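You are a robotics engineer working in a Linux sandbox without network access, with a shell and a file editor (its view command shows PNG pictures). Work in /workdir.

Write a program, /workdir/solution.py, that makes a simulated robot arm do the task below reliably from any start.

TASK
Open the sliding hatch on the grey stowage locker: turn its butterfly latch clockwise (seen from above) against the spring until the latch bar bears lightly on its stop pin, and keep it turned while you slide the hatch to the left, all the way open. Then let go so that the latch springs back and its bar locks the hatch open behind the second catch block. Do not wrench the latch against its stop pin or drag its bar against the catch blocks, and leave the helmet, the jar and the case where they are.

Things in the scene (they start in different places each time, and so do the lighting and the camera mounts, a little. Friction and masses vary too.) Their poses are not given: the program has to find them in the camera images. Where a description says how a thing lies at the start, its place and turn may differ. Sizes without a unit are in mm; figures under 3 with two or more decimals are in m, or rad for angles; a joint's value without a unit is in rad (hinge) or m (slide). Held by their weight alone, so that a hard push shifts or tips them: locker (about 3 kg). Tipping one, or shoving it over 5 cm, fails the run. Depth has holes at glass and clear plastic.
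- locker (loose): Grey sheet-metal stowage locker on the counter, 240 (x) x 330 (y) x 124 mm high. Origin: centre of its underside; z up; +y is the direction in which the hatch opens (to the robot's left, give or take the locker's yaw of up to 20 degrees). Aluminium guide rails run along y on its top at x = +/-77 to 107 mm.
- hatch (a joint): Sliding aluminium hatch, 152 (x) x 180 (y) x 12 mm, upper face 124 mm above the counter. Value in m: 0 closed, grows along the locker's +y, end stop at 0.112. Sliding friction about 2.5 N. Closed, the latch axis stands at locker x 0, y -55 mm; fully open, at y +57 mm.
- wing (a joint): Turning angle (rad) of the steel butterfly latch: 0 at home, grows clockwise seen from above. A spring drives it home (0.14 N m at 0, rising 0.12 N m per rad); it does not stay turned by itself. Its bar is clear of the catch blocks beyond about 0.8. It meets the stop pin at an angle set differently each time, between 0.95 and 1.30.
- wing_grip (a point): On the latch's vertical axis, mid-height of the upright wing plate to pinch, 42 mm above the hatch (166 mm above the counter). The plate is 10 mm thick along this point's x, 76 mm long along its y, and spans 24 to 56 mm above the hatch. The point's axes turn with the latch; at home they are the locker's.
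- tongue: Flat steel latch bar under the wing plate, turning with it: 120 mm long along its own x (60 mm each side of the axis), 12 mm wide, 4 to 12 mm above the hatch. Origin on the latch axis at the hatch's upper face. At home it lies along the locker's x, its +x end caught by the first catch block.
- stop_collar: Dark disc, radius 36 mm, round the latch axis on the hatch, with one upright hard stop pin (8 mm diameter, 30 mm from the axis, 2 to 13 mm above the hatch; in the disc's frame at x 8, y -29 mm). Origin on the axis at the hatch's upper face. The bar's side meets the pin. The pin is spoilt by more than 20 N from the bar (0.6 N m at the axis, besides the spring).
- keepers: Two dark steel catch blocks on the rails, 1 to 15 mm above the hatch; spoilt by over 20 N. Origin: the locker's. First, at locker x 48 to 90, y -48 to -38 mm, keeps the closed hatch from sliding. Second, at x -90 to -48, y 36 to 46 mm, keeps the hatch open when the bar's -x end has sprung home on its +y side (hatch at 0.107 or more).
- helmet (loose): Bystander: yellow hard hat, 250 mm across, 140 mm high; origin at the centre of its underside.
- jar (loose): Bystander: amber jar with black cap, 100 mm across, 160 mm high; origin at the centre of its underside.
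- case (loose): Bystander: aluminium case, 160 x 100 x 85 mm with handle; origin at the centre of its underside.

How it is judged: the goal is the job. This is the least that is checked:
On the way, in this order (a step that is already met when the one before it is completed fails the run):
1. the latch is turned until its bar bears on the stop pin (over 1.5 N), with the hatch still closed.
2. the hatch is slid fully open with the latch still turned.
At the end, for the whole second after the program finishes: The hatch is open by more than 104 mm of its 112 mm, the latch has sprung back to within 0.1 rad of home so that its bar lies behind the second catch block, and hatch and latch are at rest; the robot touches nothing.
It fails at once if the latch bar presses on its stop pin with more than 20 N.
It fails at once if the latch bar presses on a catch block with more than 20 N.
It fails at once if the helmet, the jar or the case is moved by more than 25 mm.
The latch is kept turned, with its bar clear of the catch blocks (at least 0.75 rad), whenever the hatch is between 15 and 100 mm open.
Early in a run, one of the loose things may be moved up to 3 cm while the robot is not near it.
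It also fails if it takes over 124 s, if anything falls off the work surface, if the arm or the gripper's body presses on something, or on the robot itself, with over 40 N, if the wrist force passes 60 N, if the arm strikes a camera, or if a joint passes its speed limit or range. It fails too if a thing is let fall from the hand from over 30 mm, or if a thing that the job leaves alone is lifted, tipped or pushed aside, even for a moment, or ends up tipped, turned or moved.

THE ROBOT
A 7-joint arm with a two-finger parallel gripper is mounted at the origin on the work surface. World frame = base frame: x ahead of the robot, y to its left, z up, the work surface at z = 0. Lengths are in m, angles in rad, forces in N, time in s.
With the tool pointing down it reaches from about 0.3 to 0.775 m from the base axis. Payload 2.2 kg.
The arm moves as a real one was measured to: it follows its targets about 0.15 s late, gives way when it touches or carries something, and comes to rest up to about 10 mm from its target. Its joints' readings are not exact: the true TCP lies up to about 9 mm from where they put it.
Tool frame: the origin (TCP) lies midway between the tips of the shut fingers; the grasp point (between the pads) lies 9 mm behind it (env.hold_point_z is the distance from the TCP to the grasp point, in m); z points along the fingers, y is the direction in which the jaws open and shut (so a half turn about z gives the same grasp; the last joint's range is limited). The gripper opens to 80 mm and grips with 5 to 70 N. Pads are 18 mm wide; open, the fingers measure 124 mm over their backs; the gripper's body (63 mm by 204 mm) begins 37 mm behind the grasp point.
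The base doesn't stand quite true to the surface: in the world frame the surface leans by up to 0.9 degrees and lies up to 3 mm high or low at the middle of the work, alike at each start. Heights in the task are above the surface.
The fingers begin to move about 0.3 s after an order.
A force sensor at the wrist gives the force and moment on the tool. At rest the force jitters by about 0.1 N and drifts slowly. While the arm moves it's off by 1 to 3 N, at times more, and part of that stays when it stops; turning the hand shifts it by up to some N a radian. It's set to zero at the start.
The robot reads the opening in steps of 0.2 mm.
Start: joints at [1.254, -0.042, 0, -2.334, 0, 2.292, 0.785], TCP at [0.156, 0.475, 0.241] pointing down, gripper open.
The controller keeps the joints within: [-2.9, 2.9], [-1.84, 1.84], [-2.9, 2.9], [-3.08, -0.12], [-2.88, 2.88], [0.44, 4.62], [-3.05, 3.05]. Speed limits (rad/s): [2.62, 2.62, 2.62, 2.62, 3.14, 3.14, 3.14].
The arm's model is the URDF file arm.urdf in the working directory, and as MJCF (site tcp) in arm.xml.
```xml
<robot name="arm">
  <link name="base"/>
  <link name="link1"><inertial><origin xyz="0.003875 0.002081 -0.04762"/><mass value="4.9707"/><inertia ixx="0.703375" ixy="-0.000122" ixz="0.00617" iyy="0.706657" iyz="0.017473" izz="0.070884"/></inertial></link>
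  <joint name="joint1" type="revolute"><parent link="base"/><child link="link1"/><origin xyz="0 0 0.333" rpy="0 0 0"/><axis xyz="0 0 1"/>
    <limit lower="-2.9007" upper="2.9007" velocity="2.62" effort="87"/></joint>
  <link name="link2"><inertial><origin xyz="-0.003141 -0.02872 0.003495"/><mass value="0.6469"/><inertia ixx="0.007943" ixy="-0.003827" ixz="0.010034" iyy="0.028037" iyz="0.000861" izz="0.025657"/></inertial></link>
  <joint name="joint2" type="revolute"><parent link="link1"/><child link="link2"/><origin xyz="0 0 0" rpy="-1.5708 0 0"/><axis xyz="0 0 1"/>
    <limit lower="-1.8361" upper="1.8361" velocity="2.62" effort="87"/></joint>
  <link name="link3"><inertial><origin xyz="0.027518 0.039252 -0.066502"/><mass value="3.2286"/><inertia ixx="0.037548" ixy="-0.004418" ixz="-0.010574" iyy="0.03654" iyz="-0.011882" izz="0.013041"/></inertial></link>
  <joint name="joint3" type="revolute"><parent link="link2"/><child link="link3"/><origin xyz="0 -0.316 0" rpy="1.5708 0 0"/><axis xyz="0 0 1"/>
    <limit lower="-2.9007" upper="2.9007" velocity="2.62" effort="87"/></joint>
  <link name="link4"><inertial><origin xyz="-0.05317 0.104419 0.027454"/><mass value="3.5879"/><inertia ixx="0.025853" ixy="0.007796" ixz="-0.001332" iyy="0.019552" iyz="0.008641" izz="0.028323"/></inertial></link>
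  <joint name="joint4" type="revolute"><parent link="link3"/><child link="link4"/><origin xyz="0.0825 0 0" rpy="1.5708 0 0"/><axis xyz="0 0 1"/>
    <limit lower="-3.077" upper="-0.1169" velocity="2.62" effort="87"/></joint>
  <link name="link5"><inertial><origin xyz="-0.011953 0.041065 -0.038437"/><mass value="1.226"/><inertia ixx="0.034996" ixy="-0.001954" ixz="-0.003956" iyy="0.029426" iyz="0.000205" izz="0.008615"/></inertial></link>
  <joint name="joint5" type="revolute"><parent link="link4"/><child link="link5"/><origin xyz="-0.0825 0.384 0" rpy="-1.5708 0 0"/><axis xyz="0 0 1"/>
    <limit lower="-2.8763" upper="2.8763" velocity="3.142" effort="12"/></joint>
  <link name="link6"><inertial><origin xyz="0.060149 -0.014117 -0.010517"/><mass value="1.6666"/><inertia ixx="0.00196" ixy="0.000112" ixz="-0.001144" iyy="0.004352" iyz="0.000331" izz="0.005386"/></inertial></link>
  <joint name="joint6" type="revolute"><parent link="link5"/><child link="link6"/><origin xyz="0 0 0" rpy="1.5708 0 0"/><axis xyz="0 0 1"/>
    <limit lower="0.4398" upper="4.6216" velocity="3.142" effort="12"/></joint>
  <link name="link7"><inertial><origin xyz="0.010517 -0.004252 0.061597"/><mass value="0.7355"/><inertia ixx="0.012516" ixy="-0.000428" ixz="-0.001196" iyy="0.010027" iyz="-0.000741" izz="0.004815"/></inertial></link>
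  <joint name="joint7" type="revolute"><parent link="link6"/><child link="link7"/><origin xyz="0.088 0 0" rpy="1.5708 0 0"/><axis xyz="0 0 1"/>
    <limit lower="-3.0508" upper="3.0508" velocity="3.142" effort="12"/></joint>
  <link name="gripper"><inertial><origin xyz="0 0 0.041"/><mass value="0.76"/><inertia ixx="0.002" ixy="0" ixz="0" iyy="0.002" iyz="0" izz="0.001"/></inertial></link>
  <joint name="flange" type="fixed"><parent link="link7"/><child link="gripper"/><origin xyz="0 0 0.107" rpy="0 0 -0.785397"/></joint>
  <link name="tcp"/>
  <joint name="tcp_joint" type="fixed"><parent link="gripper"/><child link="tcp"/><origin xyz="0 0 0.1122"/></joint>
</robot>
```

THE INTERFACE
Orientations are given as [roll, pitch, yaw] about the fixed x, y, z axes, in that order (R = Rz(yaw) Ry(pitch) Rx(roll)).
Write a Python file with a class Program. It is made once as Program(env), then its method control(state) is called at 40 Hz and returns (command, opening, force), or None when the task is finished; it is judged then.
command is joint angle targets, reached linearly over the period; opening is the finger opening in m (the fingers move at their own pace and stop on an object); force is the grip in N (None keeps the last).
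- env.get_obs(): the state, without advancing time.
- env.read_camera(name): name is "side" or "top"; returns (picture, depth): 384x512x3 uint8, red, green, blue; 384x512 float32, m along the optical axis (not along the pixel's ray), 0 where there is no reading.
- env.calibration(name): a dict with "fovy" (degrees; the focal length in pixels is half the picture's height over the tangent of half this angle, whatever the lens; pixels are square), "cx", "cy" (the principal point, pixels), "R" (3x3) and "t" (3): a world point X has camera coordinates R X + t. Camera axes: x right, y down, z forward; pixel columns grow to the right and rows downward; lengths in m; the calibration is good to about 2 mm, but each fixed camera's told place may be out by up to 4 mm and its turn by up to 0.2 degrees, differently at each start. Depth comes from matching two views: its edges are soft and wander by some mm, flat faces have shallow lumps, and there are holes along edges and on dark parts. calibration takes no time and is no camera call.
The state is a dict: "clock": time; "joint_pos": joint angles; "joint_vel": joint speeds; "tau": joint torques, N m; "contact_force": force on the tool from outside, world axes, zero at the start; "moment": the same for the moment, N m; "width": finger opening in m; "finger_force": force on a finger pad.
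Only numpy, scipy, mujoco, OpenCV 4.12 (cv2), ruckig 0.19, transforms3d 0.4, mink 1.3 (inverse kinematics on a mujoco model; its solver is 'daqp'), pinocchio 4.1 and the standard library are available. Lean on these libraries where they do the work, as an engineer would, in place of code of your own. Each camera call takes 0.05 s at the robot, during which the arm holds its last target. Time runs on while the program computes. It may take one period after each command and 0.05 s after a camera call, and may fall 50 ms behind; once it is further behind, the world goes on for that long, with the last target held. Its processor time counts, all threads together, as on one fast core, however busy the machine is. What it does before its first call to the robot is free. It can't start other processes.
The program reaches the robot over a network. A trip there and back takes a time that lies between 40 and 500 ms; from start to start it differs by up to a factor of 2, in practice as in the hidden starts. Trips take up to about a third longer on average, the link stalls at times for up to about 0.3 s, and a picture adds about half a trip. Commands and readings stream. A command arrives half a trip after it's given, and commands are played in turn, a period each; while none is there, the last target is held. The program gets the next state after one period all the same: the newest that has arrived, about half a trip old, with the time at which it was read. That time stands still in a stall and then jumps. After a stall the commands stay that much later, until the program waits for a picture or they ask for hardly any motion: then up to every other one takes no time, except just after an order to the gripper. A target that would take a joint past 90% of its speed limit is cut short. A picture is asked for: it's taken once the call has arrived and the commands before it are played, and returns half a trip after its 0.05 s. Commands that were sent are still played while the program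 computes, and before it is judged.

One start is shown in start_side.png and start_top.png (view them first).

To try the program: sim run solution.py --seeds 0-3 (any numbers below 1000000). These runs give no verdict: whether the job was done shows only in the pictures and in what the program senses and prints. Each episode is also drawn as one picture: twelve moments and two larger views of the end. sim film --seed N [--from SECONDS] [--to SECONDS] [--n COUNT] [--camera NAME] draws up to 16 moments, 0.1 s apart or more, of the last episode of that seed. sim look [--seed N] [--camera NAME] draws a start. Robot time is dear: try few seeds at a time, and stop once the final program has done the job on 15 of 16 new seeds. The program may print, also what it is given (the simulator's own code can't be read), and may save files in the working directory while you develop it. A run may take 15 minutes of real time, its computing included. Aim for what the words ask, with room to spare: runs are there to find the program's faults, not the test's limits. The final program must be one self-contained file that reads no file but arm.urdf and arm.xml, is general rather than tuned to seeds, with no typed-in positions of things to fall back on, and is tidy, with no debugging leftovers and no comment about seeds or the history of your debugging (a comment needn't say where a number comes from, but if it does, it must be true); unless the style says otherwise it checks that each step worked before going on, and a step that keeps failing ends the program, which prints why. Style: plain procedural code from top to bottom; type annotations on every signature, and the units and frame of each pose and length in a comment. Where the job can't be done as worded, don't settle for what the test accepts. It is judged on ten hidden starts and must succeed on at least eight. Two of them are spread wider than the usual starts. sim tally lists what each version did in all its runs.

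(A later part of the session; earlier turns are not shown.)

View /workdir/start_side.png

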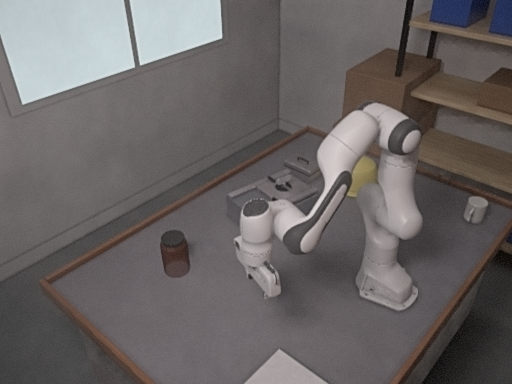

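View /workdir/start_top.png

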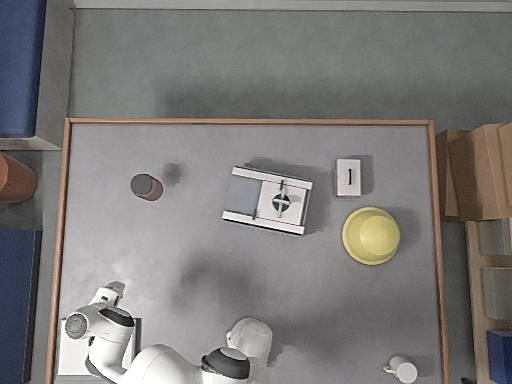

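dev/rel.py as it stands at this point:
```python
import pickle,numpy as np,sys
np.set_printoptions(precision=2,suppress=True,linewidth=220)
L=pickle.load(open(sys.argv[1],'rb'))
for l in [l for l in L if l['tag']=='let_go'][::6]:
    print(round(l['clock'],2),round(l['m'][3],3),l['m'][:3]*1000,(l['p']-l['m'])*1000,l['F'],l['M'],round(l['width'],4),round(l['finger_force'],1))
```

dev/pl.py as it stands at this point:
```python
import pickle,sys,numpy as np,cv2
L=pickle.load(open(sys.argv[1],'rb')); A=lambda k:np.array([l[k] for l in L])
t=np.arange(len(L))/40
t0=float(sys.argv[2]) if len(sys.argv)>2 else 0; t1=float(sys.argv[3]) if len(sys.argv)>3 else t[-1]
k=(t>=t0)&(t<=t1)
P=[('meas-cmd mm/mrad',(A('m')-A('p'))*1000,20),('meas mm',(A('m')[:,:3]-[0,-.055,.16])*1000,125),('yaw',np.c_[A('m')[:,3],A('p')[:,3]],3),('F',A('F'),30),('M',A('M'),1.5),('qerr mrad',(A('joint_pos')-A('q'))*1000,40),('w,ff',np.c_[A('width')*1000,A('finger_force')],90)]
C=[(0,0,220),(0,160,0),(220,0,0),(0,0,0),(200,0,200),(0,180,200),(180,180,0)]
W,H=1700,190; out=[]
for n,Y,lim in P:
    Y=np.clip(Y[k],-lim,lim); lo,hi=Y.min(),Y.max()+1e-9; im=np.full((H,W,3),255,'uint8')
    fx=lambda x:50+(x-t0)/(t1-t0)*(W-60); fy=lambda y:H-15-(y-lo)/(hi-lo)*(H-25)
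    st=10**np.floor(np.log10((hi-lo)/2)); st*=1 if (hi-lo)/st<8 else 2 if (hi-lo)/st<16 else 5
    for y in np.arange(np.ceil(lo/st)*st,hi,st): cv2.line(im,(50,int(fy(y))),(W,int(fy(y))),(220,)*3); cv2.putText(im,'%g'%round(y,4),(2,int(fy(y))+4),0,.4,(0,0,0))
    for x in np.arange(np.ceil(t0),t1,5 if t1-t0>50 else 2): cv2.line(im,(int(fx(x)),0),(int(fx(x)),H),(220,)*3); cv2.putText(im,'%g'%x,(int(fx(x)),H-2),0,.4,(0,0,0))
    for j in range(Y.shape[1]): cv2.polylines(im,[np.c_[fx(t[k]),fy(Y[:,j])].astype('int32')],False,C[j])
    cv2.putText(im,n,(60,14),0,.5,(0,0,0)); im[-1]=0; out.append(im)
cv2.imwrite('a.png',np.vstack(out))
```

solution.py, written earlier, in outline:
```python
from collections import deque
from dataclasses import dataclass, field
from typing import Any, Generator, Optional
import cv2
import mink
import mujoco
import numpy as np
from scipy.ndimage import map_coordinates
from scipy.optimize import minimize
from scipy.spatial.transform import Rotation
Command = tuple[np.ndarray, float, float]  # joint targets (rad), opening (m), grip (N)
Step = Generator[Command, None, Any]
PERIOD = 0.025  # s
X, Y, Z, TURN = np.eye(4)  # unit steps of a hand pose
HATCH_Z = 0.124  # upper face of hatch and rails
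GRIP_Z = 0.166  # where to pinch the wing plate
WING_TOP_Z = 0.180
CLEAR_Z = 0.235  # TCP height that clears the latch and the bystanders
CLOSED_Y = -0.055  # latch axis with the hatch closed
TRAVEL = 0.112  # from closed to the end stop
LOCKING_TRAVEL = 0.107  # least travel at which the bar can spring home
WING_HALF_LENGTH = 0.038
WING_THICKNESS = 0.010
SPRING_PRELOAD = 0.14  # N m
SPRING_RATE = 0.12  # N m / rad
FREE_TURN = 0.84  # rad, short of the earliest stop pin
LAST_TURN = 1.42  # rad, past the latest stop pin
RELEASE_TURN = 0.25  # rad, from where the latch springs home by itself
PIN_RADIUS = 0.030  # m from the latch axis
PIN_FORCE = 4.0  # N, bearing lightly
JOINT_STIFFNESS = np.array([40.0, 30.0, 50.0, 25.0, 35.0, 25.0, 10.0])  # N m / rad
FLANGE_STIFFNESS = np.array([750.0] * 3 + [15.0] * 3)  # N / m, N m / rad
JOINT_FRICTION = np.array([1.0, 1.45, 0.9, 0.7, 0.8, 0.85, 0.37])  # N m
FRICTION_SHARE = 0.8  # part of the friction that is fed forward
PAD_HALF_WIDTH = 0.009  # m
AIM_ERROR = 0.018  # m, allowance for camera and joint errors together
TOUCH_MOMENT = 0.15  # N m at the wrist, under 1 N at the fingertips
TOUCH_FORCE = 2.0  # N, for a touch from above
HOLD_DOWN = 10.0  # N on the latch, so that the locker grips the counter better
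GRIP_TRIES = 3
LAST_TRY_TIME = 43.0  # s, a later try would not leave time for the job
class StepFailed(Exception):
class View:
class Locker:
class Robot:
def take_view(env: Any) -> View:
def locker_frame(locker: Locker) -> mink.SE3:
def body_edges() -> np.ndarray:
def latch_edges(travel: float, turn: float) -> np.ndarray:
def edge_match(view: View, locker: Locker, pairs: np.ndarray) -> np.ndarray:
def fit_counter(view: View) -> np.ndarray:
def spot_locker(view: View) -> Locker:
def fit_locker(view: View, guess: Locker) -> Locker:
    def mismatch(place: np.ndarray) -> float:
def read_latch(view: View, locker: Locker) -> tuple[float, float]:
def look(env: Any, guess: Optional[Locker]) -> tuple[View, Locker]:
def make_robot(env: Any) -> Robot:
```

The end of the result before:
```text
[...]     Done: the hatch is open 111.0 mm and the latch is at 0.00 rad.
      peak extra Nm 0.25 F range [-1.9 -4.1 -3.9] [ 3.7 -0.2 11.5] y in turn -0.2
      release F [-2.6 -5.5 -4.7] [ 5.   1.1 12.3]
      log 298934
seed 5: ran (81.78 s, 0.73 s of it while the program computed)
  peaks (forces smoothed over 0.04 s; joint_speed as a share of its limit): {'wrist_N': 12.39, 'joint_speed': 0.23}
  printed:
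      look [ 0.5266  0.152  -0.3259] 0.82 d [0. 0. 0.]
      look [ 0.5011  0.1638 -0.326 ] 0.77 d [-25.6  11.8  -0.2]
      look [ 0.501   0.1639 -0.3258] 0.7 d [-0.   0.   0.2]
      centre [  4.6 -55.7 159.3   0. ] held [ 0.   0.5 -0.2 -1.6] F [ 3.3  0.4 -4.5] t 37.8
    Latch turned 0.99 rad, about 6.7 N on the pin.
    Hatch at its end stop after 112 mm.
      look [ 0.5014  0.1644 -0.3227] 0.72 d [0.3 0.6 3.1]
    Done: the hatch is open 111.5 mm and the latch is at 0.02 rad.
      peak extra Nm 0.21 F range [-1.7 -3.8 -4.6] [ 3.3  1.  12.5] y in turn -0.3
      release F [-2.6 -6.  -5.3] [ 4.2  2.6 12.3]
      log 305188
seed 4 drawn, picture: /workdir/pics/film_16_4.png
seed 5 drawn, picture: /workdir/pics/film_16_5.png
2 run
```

```bash
cd /workdir; for i in 159093 305188; do python dev/rel.py data/r_$i.pkl | awk 'NR%2==1'; echo; done; python dev/pl.py data/r_305188.pkl 8 76
cat > dev/ends.py <<'E'
import sys,pickle; sys.path.insert(0,'.')
from solution import *
out=[]
for i in sys.argv[1:]:
    sh,P,c,p=pickle.load(open(f'data/p_{i}.pkl','rb'))[-1]; M=P@locker_frame(Locker(c,p)).as_matrix()
    x,y=np.mgrid[.12:-.12:-.0007,.18:-.1:-.0007]; h=np.dstack([x,y,x*0+.136,x*0+1])@M.T
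    im=np.nan_to_num(np.exp(map_coordinates(sh,[h[...,1]/h[...,2],h[...,0]/h[...,2]],order=1))-30).astype('uint8'); cv2.putText(im,i,(5,15),0,.5,255); out.append(im)
while len(out)%4: out.append(out[0]*0)
cv2.imwrite('b.png',np.vstack([np.hstack(out[k:k+4]) for k in range(0,len(out),4)]))
E
python dev/ends.py 159093 509203 298934 305188
```

View /workdir/a.png

View /workdir/b.png

```text
67.58 1.075 [ -2.22  44.5  165.01] [-1.01  7.15  2.31 15.12] [-0.15 -4.7   9.41] [-1.   -0.41  0.39] 0.0097 60.2
67.88 1.075 [ -2.2   44.58 165.  ] [-1.04  7.    2.29  1.52] [-0.02 -5.43  9.36] [-1.14 -0.41  0.39] 0.0097 60.2
68.18 1.073 [ -2.23  44.56 164.99] [ -1.02   6.84   2.26 -32.57] [ 0.08 -5.46  9.55] [-1.1  -0.41  0.38] 0.0097 60.2
68.44 1.057 [ -2.24  44.55 164.98] [ -1.01   6.58   2.25 -73.03] [ 0.1  -5.52  9.49] [-1.09 -0.36  0.26] 0.0097 60.1
68.78 1.008 [ -2.22  44.56 164.99] [ -1.04   6.2    2.22 -97.59] [-0.26 -6.17  9.67] [-1.16 -0.42  0.25] 0.0097 60.1
69.08 0.942 [ -2.18  44.56 165.02] [  -1.07    5.78    2.15 -119.01] [ 0.56 -6.94  8.94] [-1.24 -0.5   0.23] 0.0097 60.1
69.38 0.859 [ -2.2   44.48 165.01] [  -0.91    5.38    2.08 -131.36] [ 0.91 -6.1   8.37] [-1.1  -0.7   0.23] 0.0097 60.1
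69.63 0.783 [ -2.16  44.46 165.02] [  -0.77    4.92    1.96 -154.04] [ 1.11 -5.72  8.03] [-0.99 -0.65  0.22] 0.0097 60.1
69.97 0.675 [ -2.11  44.39 165.01] [  -0.6     4.51    1.86 -142.44] [ 1.43 -4.7   8.82] [-0.84 -0.55  0.21] 0.0097 60.0
70.28 0.578 [ -2.11  44.29 165.02] [  -0.38    4.17    1.79 -133.95] [ 1.34 -4.56  9.06] [-0.71 -0.46  0.2 ] 0.0097 60.0
70.58 0.485 [ -2.04  44.29 165.02] [  -0.29    3.8     1.74 -117.51] [ 1.37 -4.86  9.24] [-0.6  -0.35  0.18] 0.0097 60.0
70.87 0.404 [ -1.99  44.22 165.04] [ -0.15   3.56   1.67 -96.56] [ 1.52 -4.16  9.27] [-0.5  -0.27  0.17] 0.0097 60.0
71.17 0.334 [ -1.93  44.24 165.04] [ -0.11   3.36   1.65 -65.95] [ 0.22 -4.27  9.71] [-0.43 -0.2   0.17] 0.0097 60.0
71.48 0.283 [ -1.93  44.22 165.01] [ -0.08   3.28   1.65 -32.47] [ 0.68 -3.46  9.62] [-0.38 -0.13  0.17] 0.0097 60.0
71.77 0.256 [ -1.9   44.2  165.04] [ 0.04  3.42  1.61 -6.22] [ 0.92 -3.86 10.02] [-0.35 -0.12  0.15] 0.0097 60.0
72.06 0.25 [ -1.87  44.19 165.05] [0.15 3.57 1.7  0.31] [ 0.8  -3.32  9.84] [-0.33 -0.08  0.16] 0.0097 60.0
72.38 0.25 [ -1.84  44.17 165.08] [0.19 3.75 1.91 0.27] [ 0.16 -2.93  9.11] [-0.26  0.05  0.16] 0.0097 60.0
72.67 0.25 [ -1.8   44.15 165.21] [0.22 3.91 2.06 0.33] [ 1.32 -3.54  4.68] [-0.39 -0.2   0.16] 0.0097 60.0
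72.97 0.25 [ -1.76  44.12 165.3 ] [0.37 4.1  2.14 0.33] [ 1.18 -3.49  1.95] [-0.39 -0.2   0.16] 0.0097 60.0
73.28 0.25 [ -1.7   44.12 165.38] [0.35 4.13 2.08 0.33] [ 1.1  -3.47 -0.21] [-0.39 -0.22  0.16] 0.0097 60.0
73.58 0.25 [ -1.7   44.12 165.35] [0.35 4.14 2.11 0.36] [ 1.05 -3.7  -0.79] [-0.46 -0.19  0.16] 0.0097 60.0
73.88 0.249 [ -1.63  44.53 165.34] [0.28 3.72 2.12 1.11] [ 1.09 -3.31 -1.  ] [-0.5  -0.15  0.14] 0.0116 6.1
74.17 0.246 [ -1.47  46.48 165.12] [0.12 1.77 2.34 4.13] [ 0.33 -0.18  0.14] [ 0.02  0.01 -0.01] 0.0172 0.0
74.46 0.245 [ -1.27  47.13 165.07] [-0.08  1.12  2.38  4.79] [ 0.24 -0.44  0.43] [ 0.01 -0.   -0.01] 0.0246 0.0
74.76 0.245 [ -1.27  47.11 165.08] [-0.08  1.15  2.37  4.69] [ 0.17 -0.44  0.42] [ 0.01  0.   -0.01] 0.0335 0.0
75.08 0.245 [ -1.28  47.11 165.08] [-0.07  1.15  2.38  4.72] [ 0.19 -0.42  0.46] [ 0.01 -0.   -0.01] 0.0393 0.0
75.33 0.245 [ -1.28  47.1  165.08] [-0.07  1.15  2.38  4.76] [ 0.28 -0.43  0.45] [ 0.01 -0.   -0.01] 0.04 0.0

65.71 0.982 [  5.12  56.89 159.31] [-0.15  8.08  1.64 15.24] [ 0.07 -3.88 10.84] [-0.69 -0.27  0.38] 0.0097 59.9
65.97 0.983 [  5.13  56.93 159.34] [-0.14  7.96  1.66  2.87] [ 0.05 -4.51 10.86] [-0.82 -0.29  0.39] 0.0097 59.9
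66.22 0.983 [  5.11  56.96 159.34] [ -0.13   7.72   1.71 -29.59] [-0.03 -5.17 10.97] [-0.95 -0.3   0.39] 0.0097 59.9
66.57 0.983 [  5.14  56.95 159.35] [ -0.14   7.38   1.76 -79.9 ] [ 0.09 -5.53 10.78] [-0.99 -0.33  0.39] 0.0097 59.9
66.89 0.968 [  5.09  56.94 159.33] [  -0.09    6.95    1.82 -129.86] [-0.46 -5.52 10.6 ] [-1.01 -0.27  0.27] 0.0097 59.8
67.2 0.928 [  5.09  56.95 159.33] [  -0.16    6.41    1.86 -167.4 ] [-0.77 -5.88 10.77] [-1.   -0.21  0.28] 0.0097 59.8
67.44 0.882 [  5.1   56.96 159.34] [  -0.26    5.82    1.9  -207.35] [-0.58 -5.46 11.04] [-0.94 -0.18  0.27] 0.0097 59.8
67.79 0.801 [  5.12  56.95 159.35] [  -0.4     5.24    1.96 -213.69] [-1.12 -4.69 11.07] [-0.87 -0.09  0.26] 0.0097 59.8
68.1 0.718 [  5.1   56.93 159.33] [  -0.53    4.67    2.06 -216.29] [-1.33 -4.74 11.14] [-0.77 -0.01  0.25] 0.0097 59.8
68.39 0.634 [  5.07  56.94 159.31] [  -0.71    4.12    2.15 -211.32] [-1.65 -3.97 11.64] [-0.7   0.12  0.24] 0.0097 59.8
68.65 0.559 [  5.06  56.91 159.3 ] [  -1.03    3.69    2.24 -204.19] [-2.22 -3.67 11.16] [-0.58  0.13  0.22] 0.0097 59.8
68.91 0.486 [  5.06  56.91 159.33] [  -1.28    3.33    2.32 -184.76] [-1.5  -3.03 12.25] [-0.48  0.1   0.2 ] 0.0097 59.8
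69.28 0.393 [  4.99  56.91 159.32] [  -1.43    3.09    2.4  -127.29] [-1.32 -2.53 10.41] [-0.36  0.    0.2 ] 0.0097 59.8
69.58 0.33 [  4.96  56.88 159.3 ] [ -1.52   3.01   2.44 -79.08] [-0.74 -2.35 10.24] [-0.31 -0.07  0.2 ] 0.0097 59.8
69.91 0.281 [  4.93  56.88 159.3 ] [ -1.6    3.12   2.48 -31.14] [-0.58 -2.08 10.42] [-0.24 -0.09  0.18] 0.0097 59.8
70.18 0.257 [  4.89  56.89 159.28] [-1.65  3.26  2.62 -7.05] [-0.8  -1.67 10.59] [-0.21 -0.12  0.17] 0.0097 59.8
70.51 0.25 [  4.89  56.91 159.31] [-1.71  3.4   2.88 -0.27] [-0.32 -1.49 10.08] [-0.2  -0.17  0.17] 0.0097 59.8
70.81 0.25 [  4.92  56.92 159.39] [-1.76  3.54  3.19 -0.33] [ 0.15 -1.15  8.01] [-0.14 -0.29  0.17] 0.0097 59.8
71.08 0.25 [  4.94  56.94 159.49] [-1.7   3.66  3.42 -0.3 ] [ 0.81 -0.78  4.87] [-0.04 -0.44  0.16] 0.0097 59.8
71.4 0.25 [  4.96  56.97 159.57] [-1.68  3.68  3.41 -0.29] [ 1.46 -0.34  1.29] [ 0.05 -0.6   0.17] 0.0097 59.8
71.67 0.25 [  5.03  57.04 159.67] [-1.75  3.6   3.31 -0.28] [ 0.77 -1.14 -0.52] [-0.12 -0.45  0.17] 0.0097 59.8
71.99 0.25 [  5.03  57.05 159.67] [-1.76  3.59  3.31 -0.27] [ 0.51 -1.42 -0.9 ] [-0.17 -0.4   0.17] 0.0097 59.8
72.28 0.25 [  4.87  57.47 159.83] [-1.59  3.17  3.16  0.46] [ 3.3   1.84 -4.24] [ 0.35 -0.69  0.14] 0.012 5.7
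72.56 0.248 [  4.67  58.77 160.46] [-1.4   1.87  2.52  2.3 ] [0.16 0.2  0.32] [0.01 0.02 0.  ] 0.0178 0.0
72.83 0.247 [  4.5   59.07 160.52] [-1.22  1.57  2.46  2.88] [-0.03  0.18  0.16] [ 0.01  0.01 -0.01] 0.0261 0.0
73.21 0.247 [  4.51  59.04 160.53] [-1.24  1.6   2.45  2.82] [0.03 0.19 0.14] [ 0.01  0.01 -0.01] 0.0362 0.0
73.48 0.247 [  4.51  59.06 160.54] [-1.24  1.58  2.44  2.82] [0.09 0.19 0.2 ] [0. 0. 0.] 0.0397 0.0
```

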